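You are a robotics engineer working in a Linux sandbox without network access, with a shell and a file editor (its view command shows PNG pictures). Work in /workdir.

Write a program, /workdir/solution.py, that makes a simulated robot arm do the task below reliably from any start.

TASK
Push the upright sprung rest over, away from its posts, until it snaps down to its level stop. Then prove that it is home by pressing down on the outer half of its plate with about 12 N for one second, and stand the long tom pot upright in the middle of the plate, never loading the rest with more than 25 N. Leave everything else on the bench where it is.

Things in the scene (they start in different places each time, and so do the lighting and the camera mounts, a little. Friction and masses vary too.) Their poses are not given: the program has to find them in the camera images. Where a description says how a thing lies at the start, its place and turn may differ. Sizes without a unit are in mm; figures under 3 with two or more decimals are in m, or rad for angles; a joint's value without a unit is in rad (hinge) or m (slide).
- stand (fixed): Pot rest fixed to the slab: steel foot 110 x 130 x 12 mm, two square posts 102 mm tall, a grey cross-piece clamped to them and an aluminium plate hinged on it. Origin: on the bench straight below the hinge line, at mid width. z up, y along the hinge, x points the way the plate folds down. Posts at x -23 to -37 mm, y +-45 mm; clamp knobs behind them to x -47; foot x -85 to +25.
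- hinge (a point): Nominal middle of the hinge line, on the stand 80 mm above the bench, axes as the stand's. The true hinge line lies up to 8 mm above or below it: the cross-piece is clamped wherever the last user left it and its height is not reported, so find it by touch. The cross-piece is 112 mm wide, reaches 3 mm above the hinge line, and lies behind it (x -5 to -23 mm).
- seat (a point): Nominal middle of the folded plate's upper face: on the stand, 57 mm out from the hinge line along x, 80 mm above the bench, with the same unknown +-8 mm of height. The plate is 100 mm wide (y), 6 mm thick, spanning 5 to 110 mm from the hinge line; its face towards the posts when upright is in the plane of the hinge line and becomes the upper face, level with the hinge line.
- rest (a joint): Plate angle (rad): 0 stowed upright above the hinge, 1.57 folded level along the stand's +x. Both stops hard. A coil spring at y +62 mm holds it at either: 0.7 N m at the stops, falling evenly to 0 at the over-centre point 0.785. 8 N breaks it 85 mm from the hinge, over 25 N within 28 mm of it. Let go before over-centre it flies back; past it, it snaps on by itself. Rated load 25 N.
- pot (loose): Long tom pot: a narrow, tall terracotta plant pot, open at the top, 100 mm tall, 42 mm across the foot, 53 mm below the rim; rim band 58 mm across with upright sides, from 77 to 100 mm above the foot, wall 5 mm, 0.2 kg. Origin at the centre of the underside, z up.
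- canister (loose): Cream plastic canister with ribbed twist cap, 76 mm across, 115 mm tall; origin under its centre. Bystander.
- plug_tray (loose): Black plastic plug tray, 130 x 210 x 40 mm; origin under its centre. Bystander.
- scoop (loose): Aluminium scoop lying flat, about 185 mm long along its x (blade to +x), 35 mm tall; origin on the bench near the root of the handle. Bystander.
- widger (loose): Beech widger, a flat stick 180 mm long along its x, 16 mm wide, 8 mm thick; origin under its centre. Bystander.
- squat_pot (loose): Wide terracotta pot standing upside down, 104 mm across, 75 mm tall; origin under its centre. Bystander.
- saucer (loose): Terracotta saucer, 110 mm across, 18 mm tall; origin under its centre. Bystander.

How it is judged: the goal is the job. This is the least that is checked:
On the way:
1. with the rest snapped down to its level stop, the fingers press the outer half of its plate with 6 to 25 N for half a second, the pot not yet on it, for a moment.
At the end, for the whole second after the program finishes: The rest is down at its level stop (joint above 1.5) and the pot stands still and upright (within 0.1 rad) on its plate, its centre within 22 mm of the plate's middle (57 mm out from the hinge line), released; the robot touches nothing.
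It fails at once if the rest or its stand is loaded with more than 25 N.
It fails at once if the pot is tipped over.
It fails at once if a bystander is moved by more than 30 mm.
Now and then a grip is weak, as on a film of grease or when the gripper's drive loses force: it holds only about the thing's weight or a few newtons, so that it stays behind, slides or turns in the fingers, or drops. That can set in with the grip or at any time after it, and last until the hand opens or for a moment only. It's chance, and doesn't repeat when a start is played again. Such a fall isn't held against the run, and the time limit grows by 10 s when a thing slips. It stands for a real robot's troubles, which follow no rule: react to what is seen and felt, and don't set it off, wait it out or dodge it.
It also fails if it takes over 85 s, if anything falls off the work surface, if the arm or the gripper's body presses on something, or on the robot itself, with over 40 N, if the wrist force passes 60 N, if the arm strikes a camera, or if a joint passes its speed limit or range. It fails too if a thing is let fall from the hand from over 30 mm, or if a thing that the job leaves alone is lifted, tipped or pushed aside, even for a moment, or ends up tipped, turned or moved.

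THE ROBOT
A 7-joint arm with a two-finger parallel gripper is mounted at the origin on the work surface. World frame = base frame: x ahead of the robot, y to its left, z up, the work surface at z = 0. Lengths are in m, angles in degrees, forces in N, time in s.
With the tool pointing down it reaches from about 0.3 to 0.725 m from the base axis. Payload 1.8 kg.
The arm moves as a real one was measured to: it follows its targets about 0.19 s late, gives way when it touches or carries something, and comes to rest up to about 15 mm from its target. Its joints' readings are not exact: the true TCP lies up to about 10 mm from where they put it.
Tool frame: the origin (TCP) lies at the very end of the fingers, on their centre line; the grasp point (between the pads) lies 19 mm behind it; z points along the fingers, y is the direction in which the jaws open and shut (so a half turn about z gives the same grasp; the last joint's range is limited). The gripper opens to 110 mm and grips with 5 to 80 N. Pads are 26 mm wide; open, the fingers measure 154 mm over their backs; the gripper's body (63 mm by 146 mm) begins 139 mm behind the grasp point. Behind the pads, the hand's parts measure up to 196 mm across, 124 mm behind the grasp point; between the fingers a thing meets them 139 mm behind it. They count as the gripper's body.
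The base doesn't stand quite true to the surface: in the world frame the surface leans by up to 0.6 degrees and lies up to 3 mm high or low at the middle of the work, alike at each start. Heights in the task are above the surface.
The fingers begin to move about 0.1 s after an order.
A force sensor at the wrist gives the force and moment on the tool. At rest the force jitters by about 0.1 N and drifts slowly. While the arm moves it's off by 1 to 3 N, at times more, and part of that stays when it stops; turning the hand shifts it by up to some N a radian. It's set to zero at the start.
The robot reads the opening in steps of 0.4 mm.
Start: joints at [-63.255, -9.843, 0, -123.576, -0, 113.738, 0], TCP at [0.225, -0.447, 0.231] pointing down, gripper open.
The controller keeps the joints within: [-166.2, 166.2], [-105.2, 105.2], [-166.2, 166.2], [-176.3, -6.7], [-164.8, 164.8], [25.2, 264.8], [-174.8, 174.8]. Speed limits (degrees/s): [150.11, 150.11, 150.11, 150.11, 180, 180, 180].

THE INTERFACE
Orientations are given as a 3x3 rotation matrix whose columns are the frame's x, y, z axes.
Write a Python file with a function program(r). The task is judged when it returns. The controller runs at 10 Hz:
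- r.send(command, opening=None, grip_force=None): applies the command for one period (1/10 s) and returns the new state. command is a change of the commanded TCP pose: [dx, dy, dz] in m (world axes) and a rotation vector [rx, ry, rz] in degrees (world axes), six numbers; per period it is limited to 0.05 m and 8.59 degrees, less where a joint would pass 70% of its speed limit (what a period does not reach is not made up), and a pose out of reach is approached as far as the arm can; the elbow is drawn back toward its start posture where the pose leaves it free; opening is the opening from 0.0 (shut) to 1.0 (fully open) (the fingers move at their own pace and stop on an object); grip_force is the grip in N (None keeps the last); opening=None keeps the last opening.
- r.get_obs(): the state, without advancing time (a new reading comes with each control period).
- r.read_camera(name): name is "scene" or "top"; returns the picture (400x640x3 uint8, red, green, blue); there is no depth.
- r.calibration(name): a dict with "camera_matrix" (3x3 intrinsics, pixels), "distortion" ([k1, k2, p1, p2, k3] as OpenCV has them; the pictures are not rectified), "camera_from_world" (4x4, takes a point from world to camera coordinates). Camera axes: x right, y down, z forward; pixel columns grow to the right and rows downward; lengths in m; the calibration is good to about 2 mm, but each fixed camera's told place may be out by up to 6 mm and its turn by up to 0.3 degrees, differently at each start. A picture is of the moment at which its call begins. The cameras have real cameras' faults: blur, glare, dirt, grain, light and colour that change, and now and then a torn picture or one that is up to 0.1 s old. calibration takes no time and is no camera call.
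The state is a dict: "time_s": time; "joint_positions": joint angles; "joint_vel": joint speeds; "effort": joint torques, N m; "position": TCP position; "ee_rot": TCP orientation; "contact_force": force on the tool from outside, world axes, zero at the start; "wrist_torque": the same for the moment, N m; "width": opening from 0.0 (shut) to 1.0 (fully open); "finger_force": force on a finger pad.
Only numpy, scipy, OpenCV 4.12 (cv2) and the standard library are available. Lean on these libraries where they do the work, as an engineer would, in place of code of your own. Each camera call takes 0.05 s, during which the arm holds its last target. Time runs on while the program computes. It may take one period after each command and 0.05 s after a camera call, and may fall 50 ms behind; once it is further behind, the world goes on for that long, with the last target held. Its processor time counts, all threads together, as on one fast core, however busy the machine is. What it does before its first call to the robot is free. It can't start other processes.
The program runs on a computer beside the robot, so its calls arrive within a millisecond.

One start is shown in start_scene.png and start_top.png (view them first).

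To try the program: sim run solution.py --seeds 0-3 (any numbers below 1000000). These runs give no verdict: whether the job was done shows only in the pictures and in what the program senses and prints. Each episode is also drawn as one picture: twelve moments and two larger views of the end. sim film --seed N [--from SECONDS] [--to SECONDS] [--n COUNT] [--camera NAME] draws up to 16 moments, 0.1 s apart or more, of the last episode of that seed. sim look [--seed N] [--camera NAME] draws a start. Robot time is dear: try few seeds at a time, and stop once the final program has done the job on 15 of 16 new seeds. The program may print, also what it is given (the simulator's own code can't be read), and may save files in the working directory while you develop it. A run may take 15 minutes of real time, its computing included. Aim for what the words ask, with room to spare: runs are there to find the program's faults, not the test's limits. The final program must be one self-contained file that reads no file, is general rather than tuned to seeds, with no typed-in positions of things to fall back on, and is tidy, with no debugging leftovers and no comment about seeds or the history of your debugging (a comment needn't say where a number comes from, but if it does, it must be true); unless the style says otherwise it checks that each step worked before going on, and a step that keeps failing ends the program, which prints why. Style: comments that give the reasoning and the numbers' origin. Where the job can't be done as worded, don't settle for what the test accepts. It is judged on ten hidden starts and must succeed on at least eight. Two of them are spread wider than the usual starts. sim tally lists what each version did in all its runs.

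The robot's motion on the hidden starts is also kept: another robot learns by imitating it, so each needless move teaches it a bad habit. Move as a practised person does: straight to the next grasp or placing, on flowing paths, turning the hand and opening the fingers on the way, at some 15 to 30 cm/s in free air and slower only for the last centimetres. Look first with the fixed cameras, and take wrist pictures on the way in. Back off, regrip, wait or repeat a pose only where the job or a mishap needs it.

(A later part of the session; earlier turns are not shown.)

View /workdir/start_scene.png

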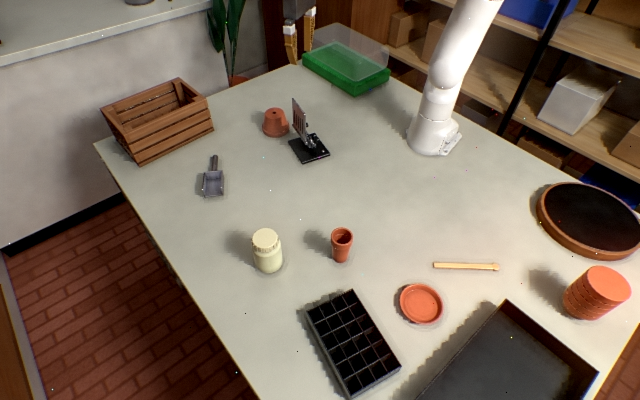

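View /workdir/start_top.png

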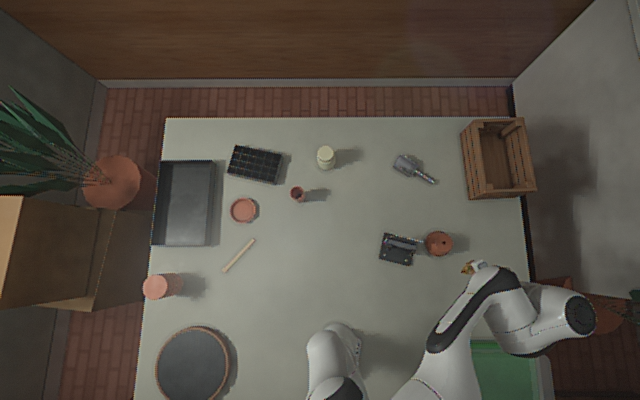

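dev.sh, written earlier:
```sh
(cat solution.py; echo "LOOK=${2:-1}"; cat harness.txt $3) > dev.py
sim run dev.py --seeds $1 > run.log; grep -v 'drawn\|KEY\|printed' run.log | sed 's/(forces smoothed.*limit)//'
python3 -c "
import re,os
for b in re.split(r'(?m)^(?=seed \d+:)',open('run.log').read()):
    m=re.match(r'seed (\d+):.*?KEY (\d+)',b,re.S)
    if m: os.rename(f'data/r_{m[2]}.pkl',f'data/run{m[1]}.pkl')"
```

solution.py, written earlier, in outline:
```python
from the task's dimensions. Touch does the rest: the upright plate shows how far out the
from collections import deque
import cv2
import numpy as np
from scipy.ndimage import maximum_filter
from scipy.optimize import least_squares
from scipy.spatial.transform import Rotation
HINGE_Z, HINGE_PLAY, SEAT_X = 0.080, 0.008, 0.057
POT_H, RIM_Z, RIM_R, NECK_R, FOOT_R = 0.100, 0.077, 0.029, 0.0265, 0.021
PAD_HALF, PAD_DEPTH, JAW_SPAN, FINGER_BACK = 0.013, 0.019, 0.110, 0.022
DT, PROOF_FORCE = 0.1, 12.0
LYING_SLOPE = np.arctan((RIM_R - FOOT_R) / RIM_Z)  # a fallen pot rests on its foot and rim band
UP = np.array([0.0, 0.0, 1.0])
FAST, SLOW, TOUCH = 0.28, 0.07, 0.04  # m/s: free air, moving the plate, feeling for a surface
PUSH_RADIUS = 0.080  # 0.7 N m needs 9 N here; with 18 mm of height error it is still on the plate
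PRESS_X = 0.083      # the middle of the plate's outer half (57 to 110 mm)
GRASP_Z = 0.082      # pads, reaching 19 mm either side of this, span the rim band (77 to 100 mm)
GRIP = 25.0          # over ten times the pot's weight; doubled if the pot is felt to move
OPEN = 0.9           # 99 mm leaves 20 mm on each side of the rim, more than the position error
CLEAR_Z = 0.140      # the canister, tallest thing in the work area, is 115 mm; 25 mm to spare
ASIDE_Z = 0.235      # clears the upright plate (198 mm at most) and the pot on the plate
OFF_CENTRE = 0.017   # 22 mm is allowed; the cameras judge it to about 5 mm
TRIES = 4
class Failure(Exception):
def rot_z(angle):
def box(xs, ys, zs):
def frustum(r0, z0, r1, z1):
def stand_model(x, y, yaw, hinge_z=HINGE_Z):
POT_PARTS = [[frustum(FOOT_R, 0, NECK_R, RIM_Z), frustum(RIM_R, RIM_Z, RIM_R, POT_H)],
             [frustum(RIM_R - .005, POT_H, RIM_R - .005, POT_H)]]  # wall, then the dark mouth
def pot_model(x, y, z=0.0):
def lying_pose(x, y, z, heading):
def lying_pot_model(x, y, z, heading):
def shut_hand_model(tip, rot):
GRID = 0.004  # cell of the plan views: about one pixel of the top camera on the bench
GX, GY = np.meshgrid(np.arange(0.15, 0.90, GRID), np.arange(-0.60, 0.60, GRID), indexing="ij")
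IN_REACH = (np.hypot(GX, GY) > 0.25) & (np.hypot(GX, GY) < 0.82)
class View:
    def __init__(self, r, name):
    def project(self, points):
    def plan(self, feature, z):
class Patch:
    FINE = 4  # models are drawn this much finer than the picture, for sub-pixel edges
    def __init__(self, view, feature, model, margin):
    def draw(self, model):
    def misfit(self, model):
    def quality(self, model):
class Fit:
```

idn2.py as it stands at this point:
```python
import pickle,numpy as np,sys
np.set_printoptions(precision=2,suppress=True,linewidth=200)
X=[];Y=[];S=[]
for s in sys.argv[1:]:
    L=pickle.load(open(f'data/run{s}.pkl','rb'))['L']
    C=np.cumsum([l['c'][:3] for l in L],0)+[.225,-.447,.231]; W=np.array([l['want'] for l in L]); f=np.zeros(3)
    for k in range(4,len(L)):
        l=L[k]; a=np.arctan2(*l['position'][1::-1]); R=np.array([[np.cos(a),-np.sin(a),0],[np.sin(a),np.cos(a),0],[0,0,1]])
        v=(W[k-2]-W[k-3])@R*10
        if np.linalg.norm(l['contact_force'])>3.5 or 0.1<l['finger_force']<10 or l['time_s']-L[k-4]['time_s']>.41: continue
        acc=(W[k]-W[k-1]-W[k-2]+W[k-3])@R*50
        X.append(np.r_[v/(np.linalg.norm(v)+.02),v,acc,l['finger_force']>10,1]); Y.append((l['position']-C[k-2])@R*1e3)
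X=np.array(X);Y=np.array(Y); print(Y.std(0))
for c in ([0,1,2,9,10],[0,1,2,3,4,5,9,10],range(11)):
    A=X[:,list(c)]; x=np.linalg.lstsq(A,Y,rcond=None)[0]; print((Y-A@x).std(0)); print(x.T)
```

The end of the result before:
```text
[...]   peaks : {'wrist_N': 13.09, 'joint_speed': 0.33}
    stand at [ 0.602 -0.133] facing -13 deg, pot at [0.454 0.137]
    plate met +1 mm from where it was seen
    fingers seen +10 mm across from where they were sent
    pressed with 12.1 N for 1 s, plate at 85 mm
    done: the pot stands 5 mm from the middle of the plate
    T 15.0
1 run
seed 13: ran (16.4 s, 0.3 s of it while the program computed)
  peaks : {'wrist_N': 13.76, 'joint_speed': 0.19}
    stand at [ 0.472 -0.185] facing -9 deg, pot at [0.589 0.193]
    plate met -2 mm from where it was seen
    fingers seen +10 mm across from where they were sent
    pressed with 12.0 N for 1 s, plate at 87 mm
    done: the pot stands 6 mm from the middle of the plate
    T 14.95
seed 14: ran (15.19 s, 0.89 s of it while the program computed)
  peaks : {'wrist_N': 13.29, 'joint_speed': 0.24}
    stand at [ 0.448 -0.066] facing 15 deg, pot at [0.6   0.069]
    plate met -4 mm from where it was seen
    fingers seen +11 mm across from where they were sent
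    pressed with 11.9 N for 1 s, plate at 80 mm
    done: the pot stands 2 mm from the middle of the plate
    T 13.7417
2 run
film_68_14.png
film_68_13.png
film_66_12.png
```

```bash
cd /workdir; cat > fv.py <<'E'
import pickle,sys
from solution import *
np.set_printoptions(precision=1,suppress=True,linewidth=200,sign=' ')
class F:
    def __init__(s,d,I): s.d=d; s.I=list(I)
    def calibration(s,n): return s.d['cal'][n]
    def read_camera(s,n): return s.I.pop(0)[2]
T=[]
for s in sys.argv[1:]:
    d=pickle.load(open(f'data/run{s}.pkl','rb')); v=View(F(d,d['I'][6:9]),'scene'); l=d['L'][d['I'][6][0]-1]
    tip=l['position']; m=lambda x,y:shut_hand_model([x,y,tip[2]],l['ee_rot'])
    f=Fit([v],'yellow',m,Fit([v],'yellow',m,tip[:2]+d['each'][0]-d['each'].mean(0),margin=7).xy)
    lo=v.project(tip+[0,0,.05])-35; S=4
    for im in (d['I'][6][2][...,::-1],cv2.cvtColor(np.clip(v.yellow*500+50,0,255).astype(np.uint8),cv2.COLOR_GRAY2BGR)):
        im=cv2.warpAffine(im,np.array([[S,0,-lo[0]*S],[0,S,-lo[1]*S]]),(280,280),flags=cv2.INTER_CUBIC)
        for p in f.models[0]: cv2.polylines(im,[cv2.convexHull(((v.project(p[0])-lo)*S*16).astype(np.int32))],True,(0,255,0),1,8,4)
        T.append(im)
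cv2.imwrite('e.png',np.vstack([np.hstack(T[i:i+6]) for i in range(0,len(T),6)]))
E
python3 fv.py 1 4 5 6 7 8 9 10 11 17 22 23
sed -i "s#s.L\[-1\]\['tag'\]=='move/place'#s.job.arm.gap>.03 and s.L[-1]['finger_force']>15#" drop.txt
(cat drop.txt; echo AT=3) > inj.txt; bash dev.sh 12 0 inj.txt;  (cat drop.txt; echo AT=13) > inj.txt; bash dev.sh 13,14 0 inj.txt; ls -t pics | head -3
```

View /workdir/e.png

```text
seed 12: ran (15.35 s, 0.3 s of it while the program computed)
  peaks : {'wrist_N': 12.95, 'joint_speed': 0.33}
    stand at [ 0.602 -0.133] facing -13 deg, pot at [0.454 0.137]
    plate met +1 mm from where it was seen
    fingers seen +11 mm across from where they were sent
    pressed with 12.1 N for 1 s, plate at 85 mm
    stopped: nothing bears the pot where it was to be set down
    T 14.05
1 run
seed 13: ran (16.75 s, 0.3 s of it while the program computed)
  peaks : {'wrist_N': 13.76, 'joint_speed': 0.19}
    stand at [ 0.472 -0.185] facing -9 deg, pot at [0.589 0.193]
    plate met -2 mm from where it was seen
    fingers seen +10 mm across from where they were sent
    pressed with 12.0 N for 1 s, plate at 87 mm
    stopped: nothing bears the pot where it was to be set down
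    T 15.45
seed 14: ran (15.67 s, 0.92 s of it while the program computed)
  peaks : {'wrist_N': 13.35, 'joint_speed': 0.24}
    stand at [ 0.448 -0.066] facing 15 deg, pot at [0.6   0.069]
    plate met -4 mm from where it was seen
    fingers seen +11 mm across from where they were sent
    pressed with 11.9 N for 1 s, plate at 80 mm
    stopped: nothing bears the pot where it was to be set down
    T 14.375
2 run
film_71_14.png
film_71_13.png
film_69_12.png
```

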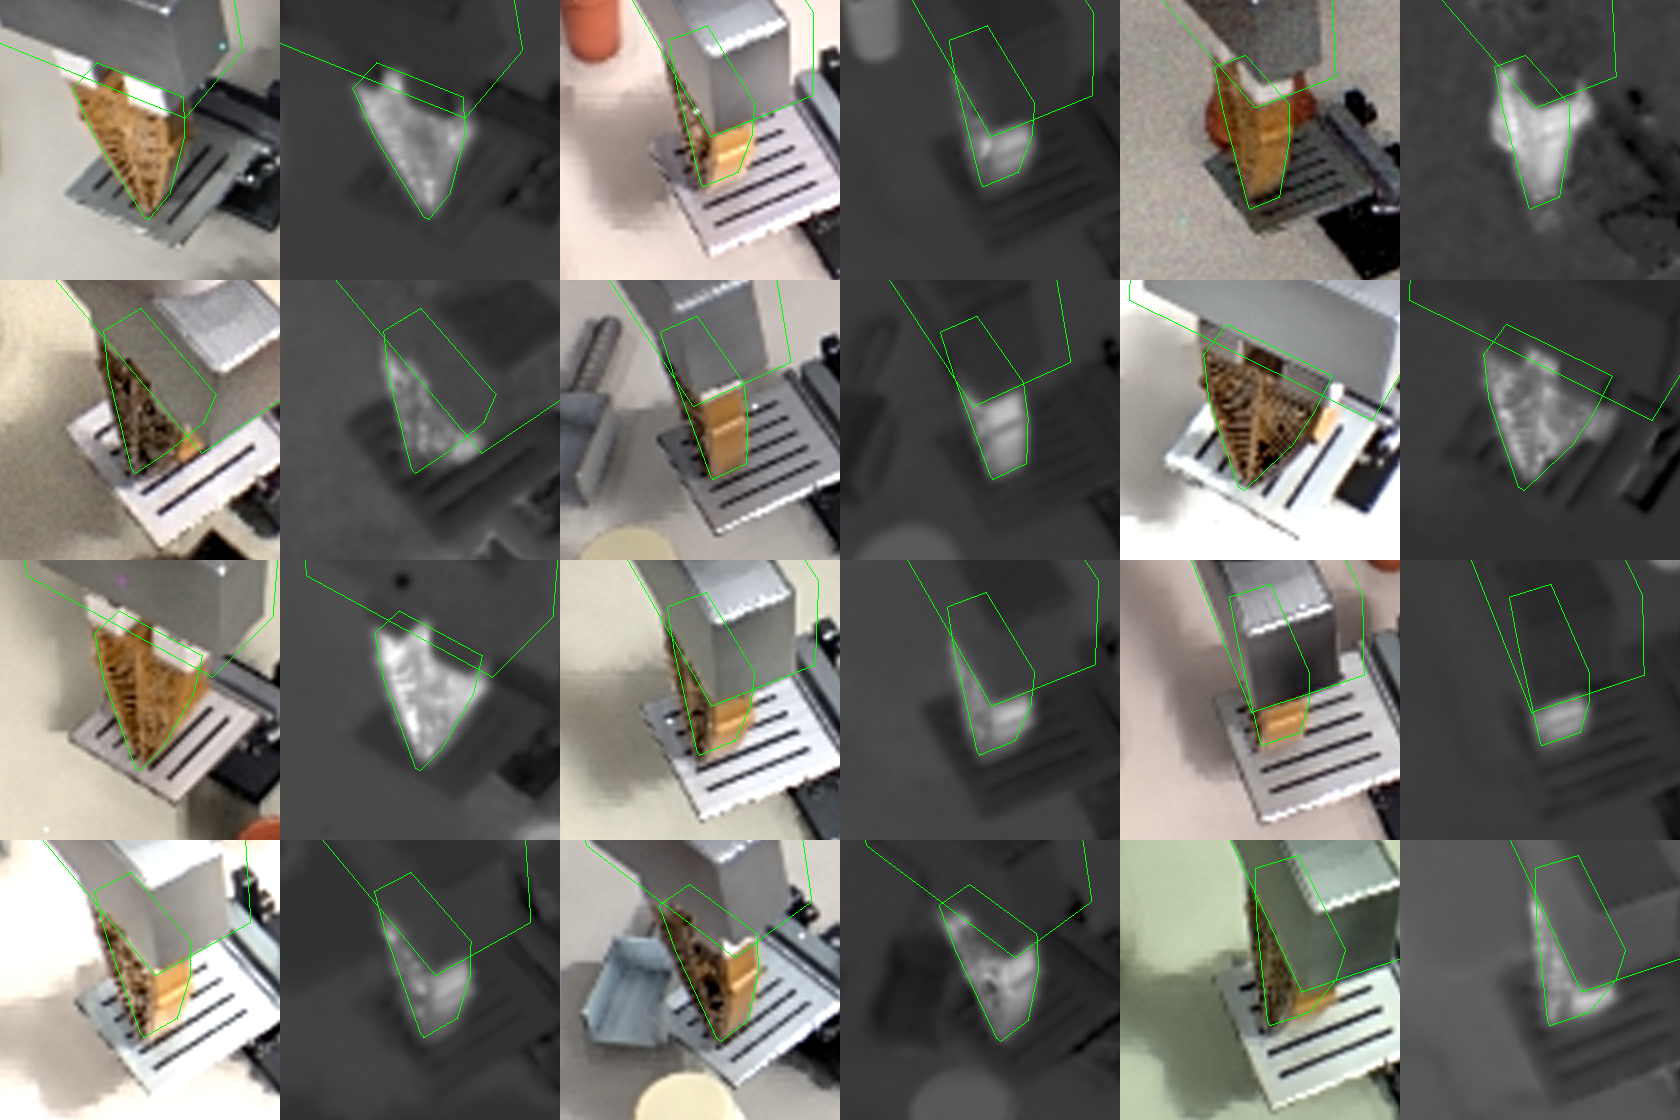

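```bash
cd /workdir; cat > fc.py <<'E'
import pickle,sys,itertools
from solution import *
np.set_printoptions(precision=1,suppress=True,linewidth=200,sign=' ')
class F:
    def __init__(s,d,I): s.d=d; s.I=list(I)
    def calibration(s,n): return s.d['cal'][n]
    def read_camera(s,n): return s.I.pop(0)[2]
res={1:3,4:2.5,5:1.5,6:7.5,7:7.6,8:1.8,9:-.3,10:3,11:6.5,17:10,22:3,23:5}
met={1:-4,4:8,5:-1,6:3,7:3,8:-2,9:-5,10:2,11:10,17:2,22:2,23:7}
D=[]
for s in res:
    d=pickle.load(open(f'data/run{s}.pkl','rb')); D.append((s,d,View(F(d,d['I'][6:9]),'scene'),d['L'][d['I'][6][0]-1]))
for w,t,top,b,bz in [(.028,.002,.115,.0315,.158),(.034,.002,.11,.0315,.158),(.034,.002,.11,.026,.158),(.034,.001,.105,.026,.15),(.037,.001,.105,.026,.15),(.034,.001,.105,.026,.14)]:
  E=[];Q=[];X=[]
  for s,d,v,l in D:
    tip=l['position']; flat=rot_z(d['yaw'])[:2,:2]
    def m(x,y):
        wedge=np.vstack([box((-.013,.013),(-h,h),(-k,)) for h,k in((t,0),(w,.078),(max(w,.034),top))]); body=box((-b,b),(-.073,.073),(-bz,-.23))
        return [[q@l['ee_rot'].T+[x,y,tip[2]]] for q in(wedge,body)]
    bel=tip[:2]+d['each'][0]-d['each'].mean(0)-flat[:,0]*met[s]/1e3
    f=Fit([v],'yellow',m,Fit([v],'yellow',m,bel,margin=7).xy); miss=(f.xy-bel)@flat
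    ray=tip-v.eye; sl=-ray[:2]@flat/ray[2]; lv=np.diag([2.5,8])**2
    c=lv@np.linalg.solve(lv+16*np.outer(sl,sl)+2.25*np.eye(2),miss)*1e3
    E.append(res[s]-(d['shift'][:2]@flat)[1]*1e3-c[1]); Q.append(f.quality); X.append(c[0])
  print(w,t,top,b,bz,np.array(E),'mean %.1f sd %.1f q %.2f x %.1f'%(np.mean(E),np.std(E),np.mean(Q),np.mean(X)))
E
python3 fc.py
```

```text
0.028 0.002 0.115 0.0315 0.158 [ 2.5  2.6  1.5  7.5  6.9  1.4 -0.7  3.   6.6  9.7  3.   5.2] mean 4.1 sd 2.9 q 0.71 x -1.8
0.034 0.002 0.11 0.0315 0.158 [  3.5   3.    4.4   5.8   7.2   2.    0.2   3.5   6.8  10.1   4.1   5. ] mean 4.6 sd 2.5 q 0.72 x -2.2
0.034 0.002 0.11 0.026 0.158 [ 3.4  1.1  3.2  3.3  5.9  2.  -0.   1.7  6.3  7.5  2.8  3.2] mean 3.4 sd 2.1 q 0.73 x -1.1
0.034 0.001 0.105 0.026 0.15 [ 3.6  1.6  5.6  5.4  9.5  2.1  0.   2.   7.7  8.2  3.5  4.2] mean 4.5 sd 2.8 q 0.71 x -1.8
0.037 0.001 0.105 0.026 0.15 [  3.8   1.9   6.    4.9  10.    0.9   0.3   2.2   8.    8.4   3.6   3.8] mean 4.5 sd 3.0 q 0.71 x -1.9
0.034 0.001 0.105 0.026 0.14 [  4.5   3.1   9.3   7.3  11.6   1.9   0.6   3.3   7.6   9.9   4.7   5.3] mean 5.8 sd 3.3 q 0.65 x -2.9
```

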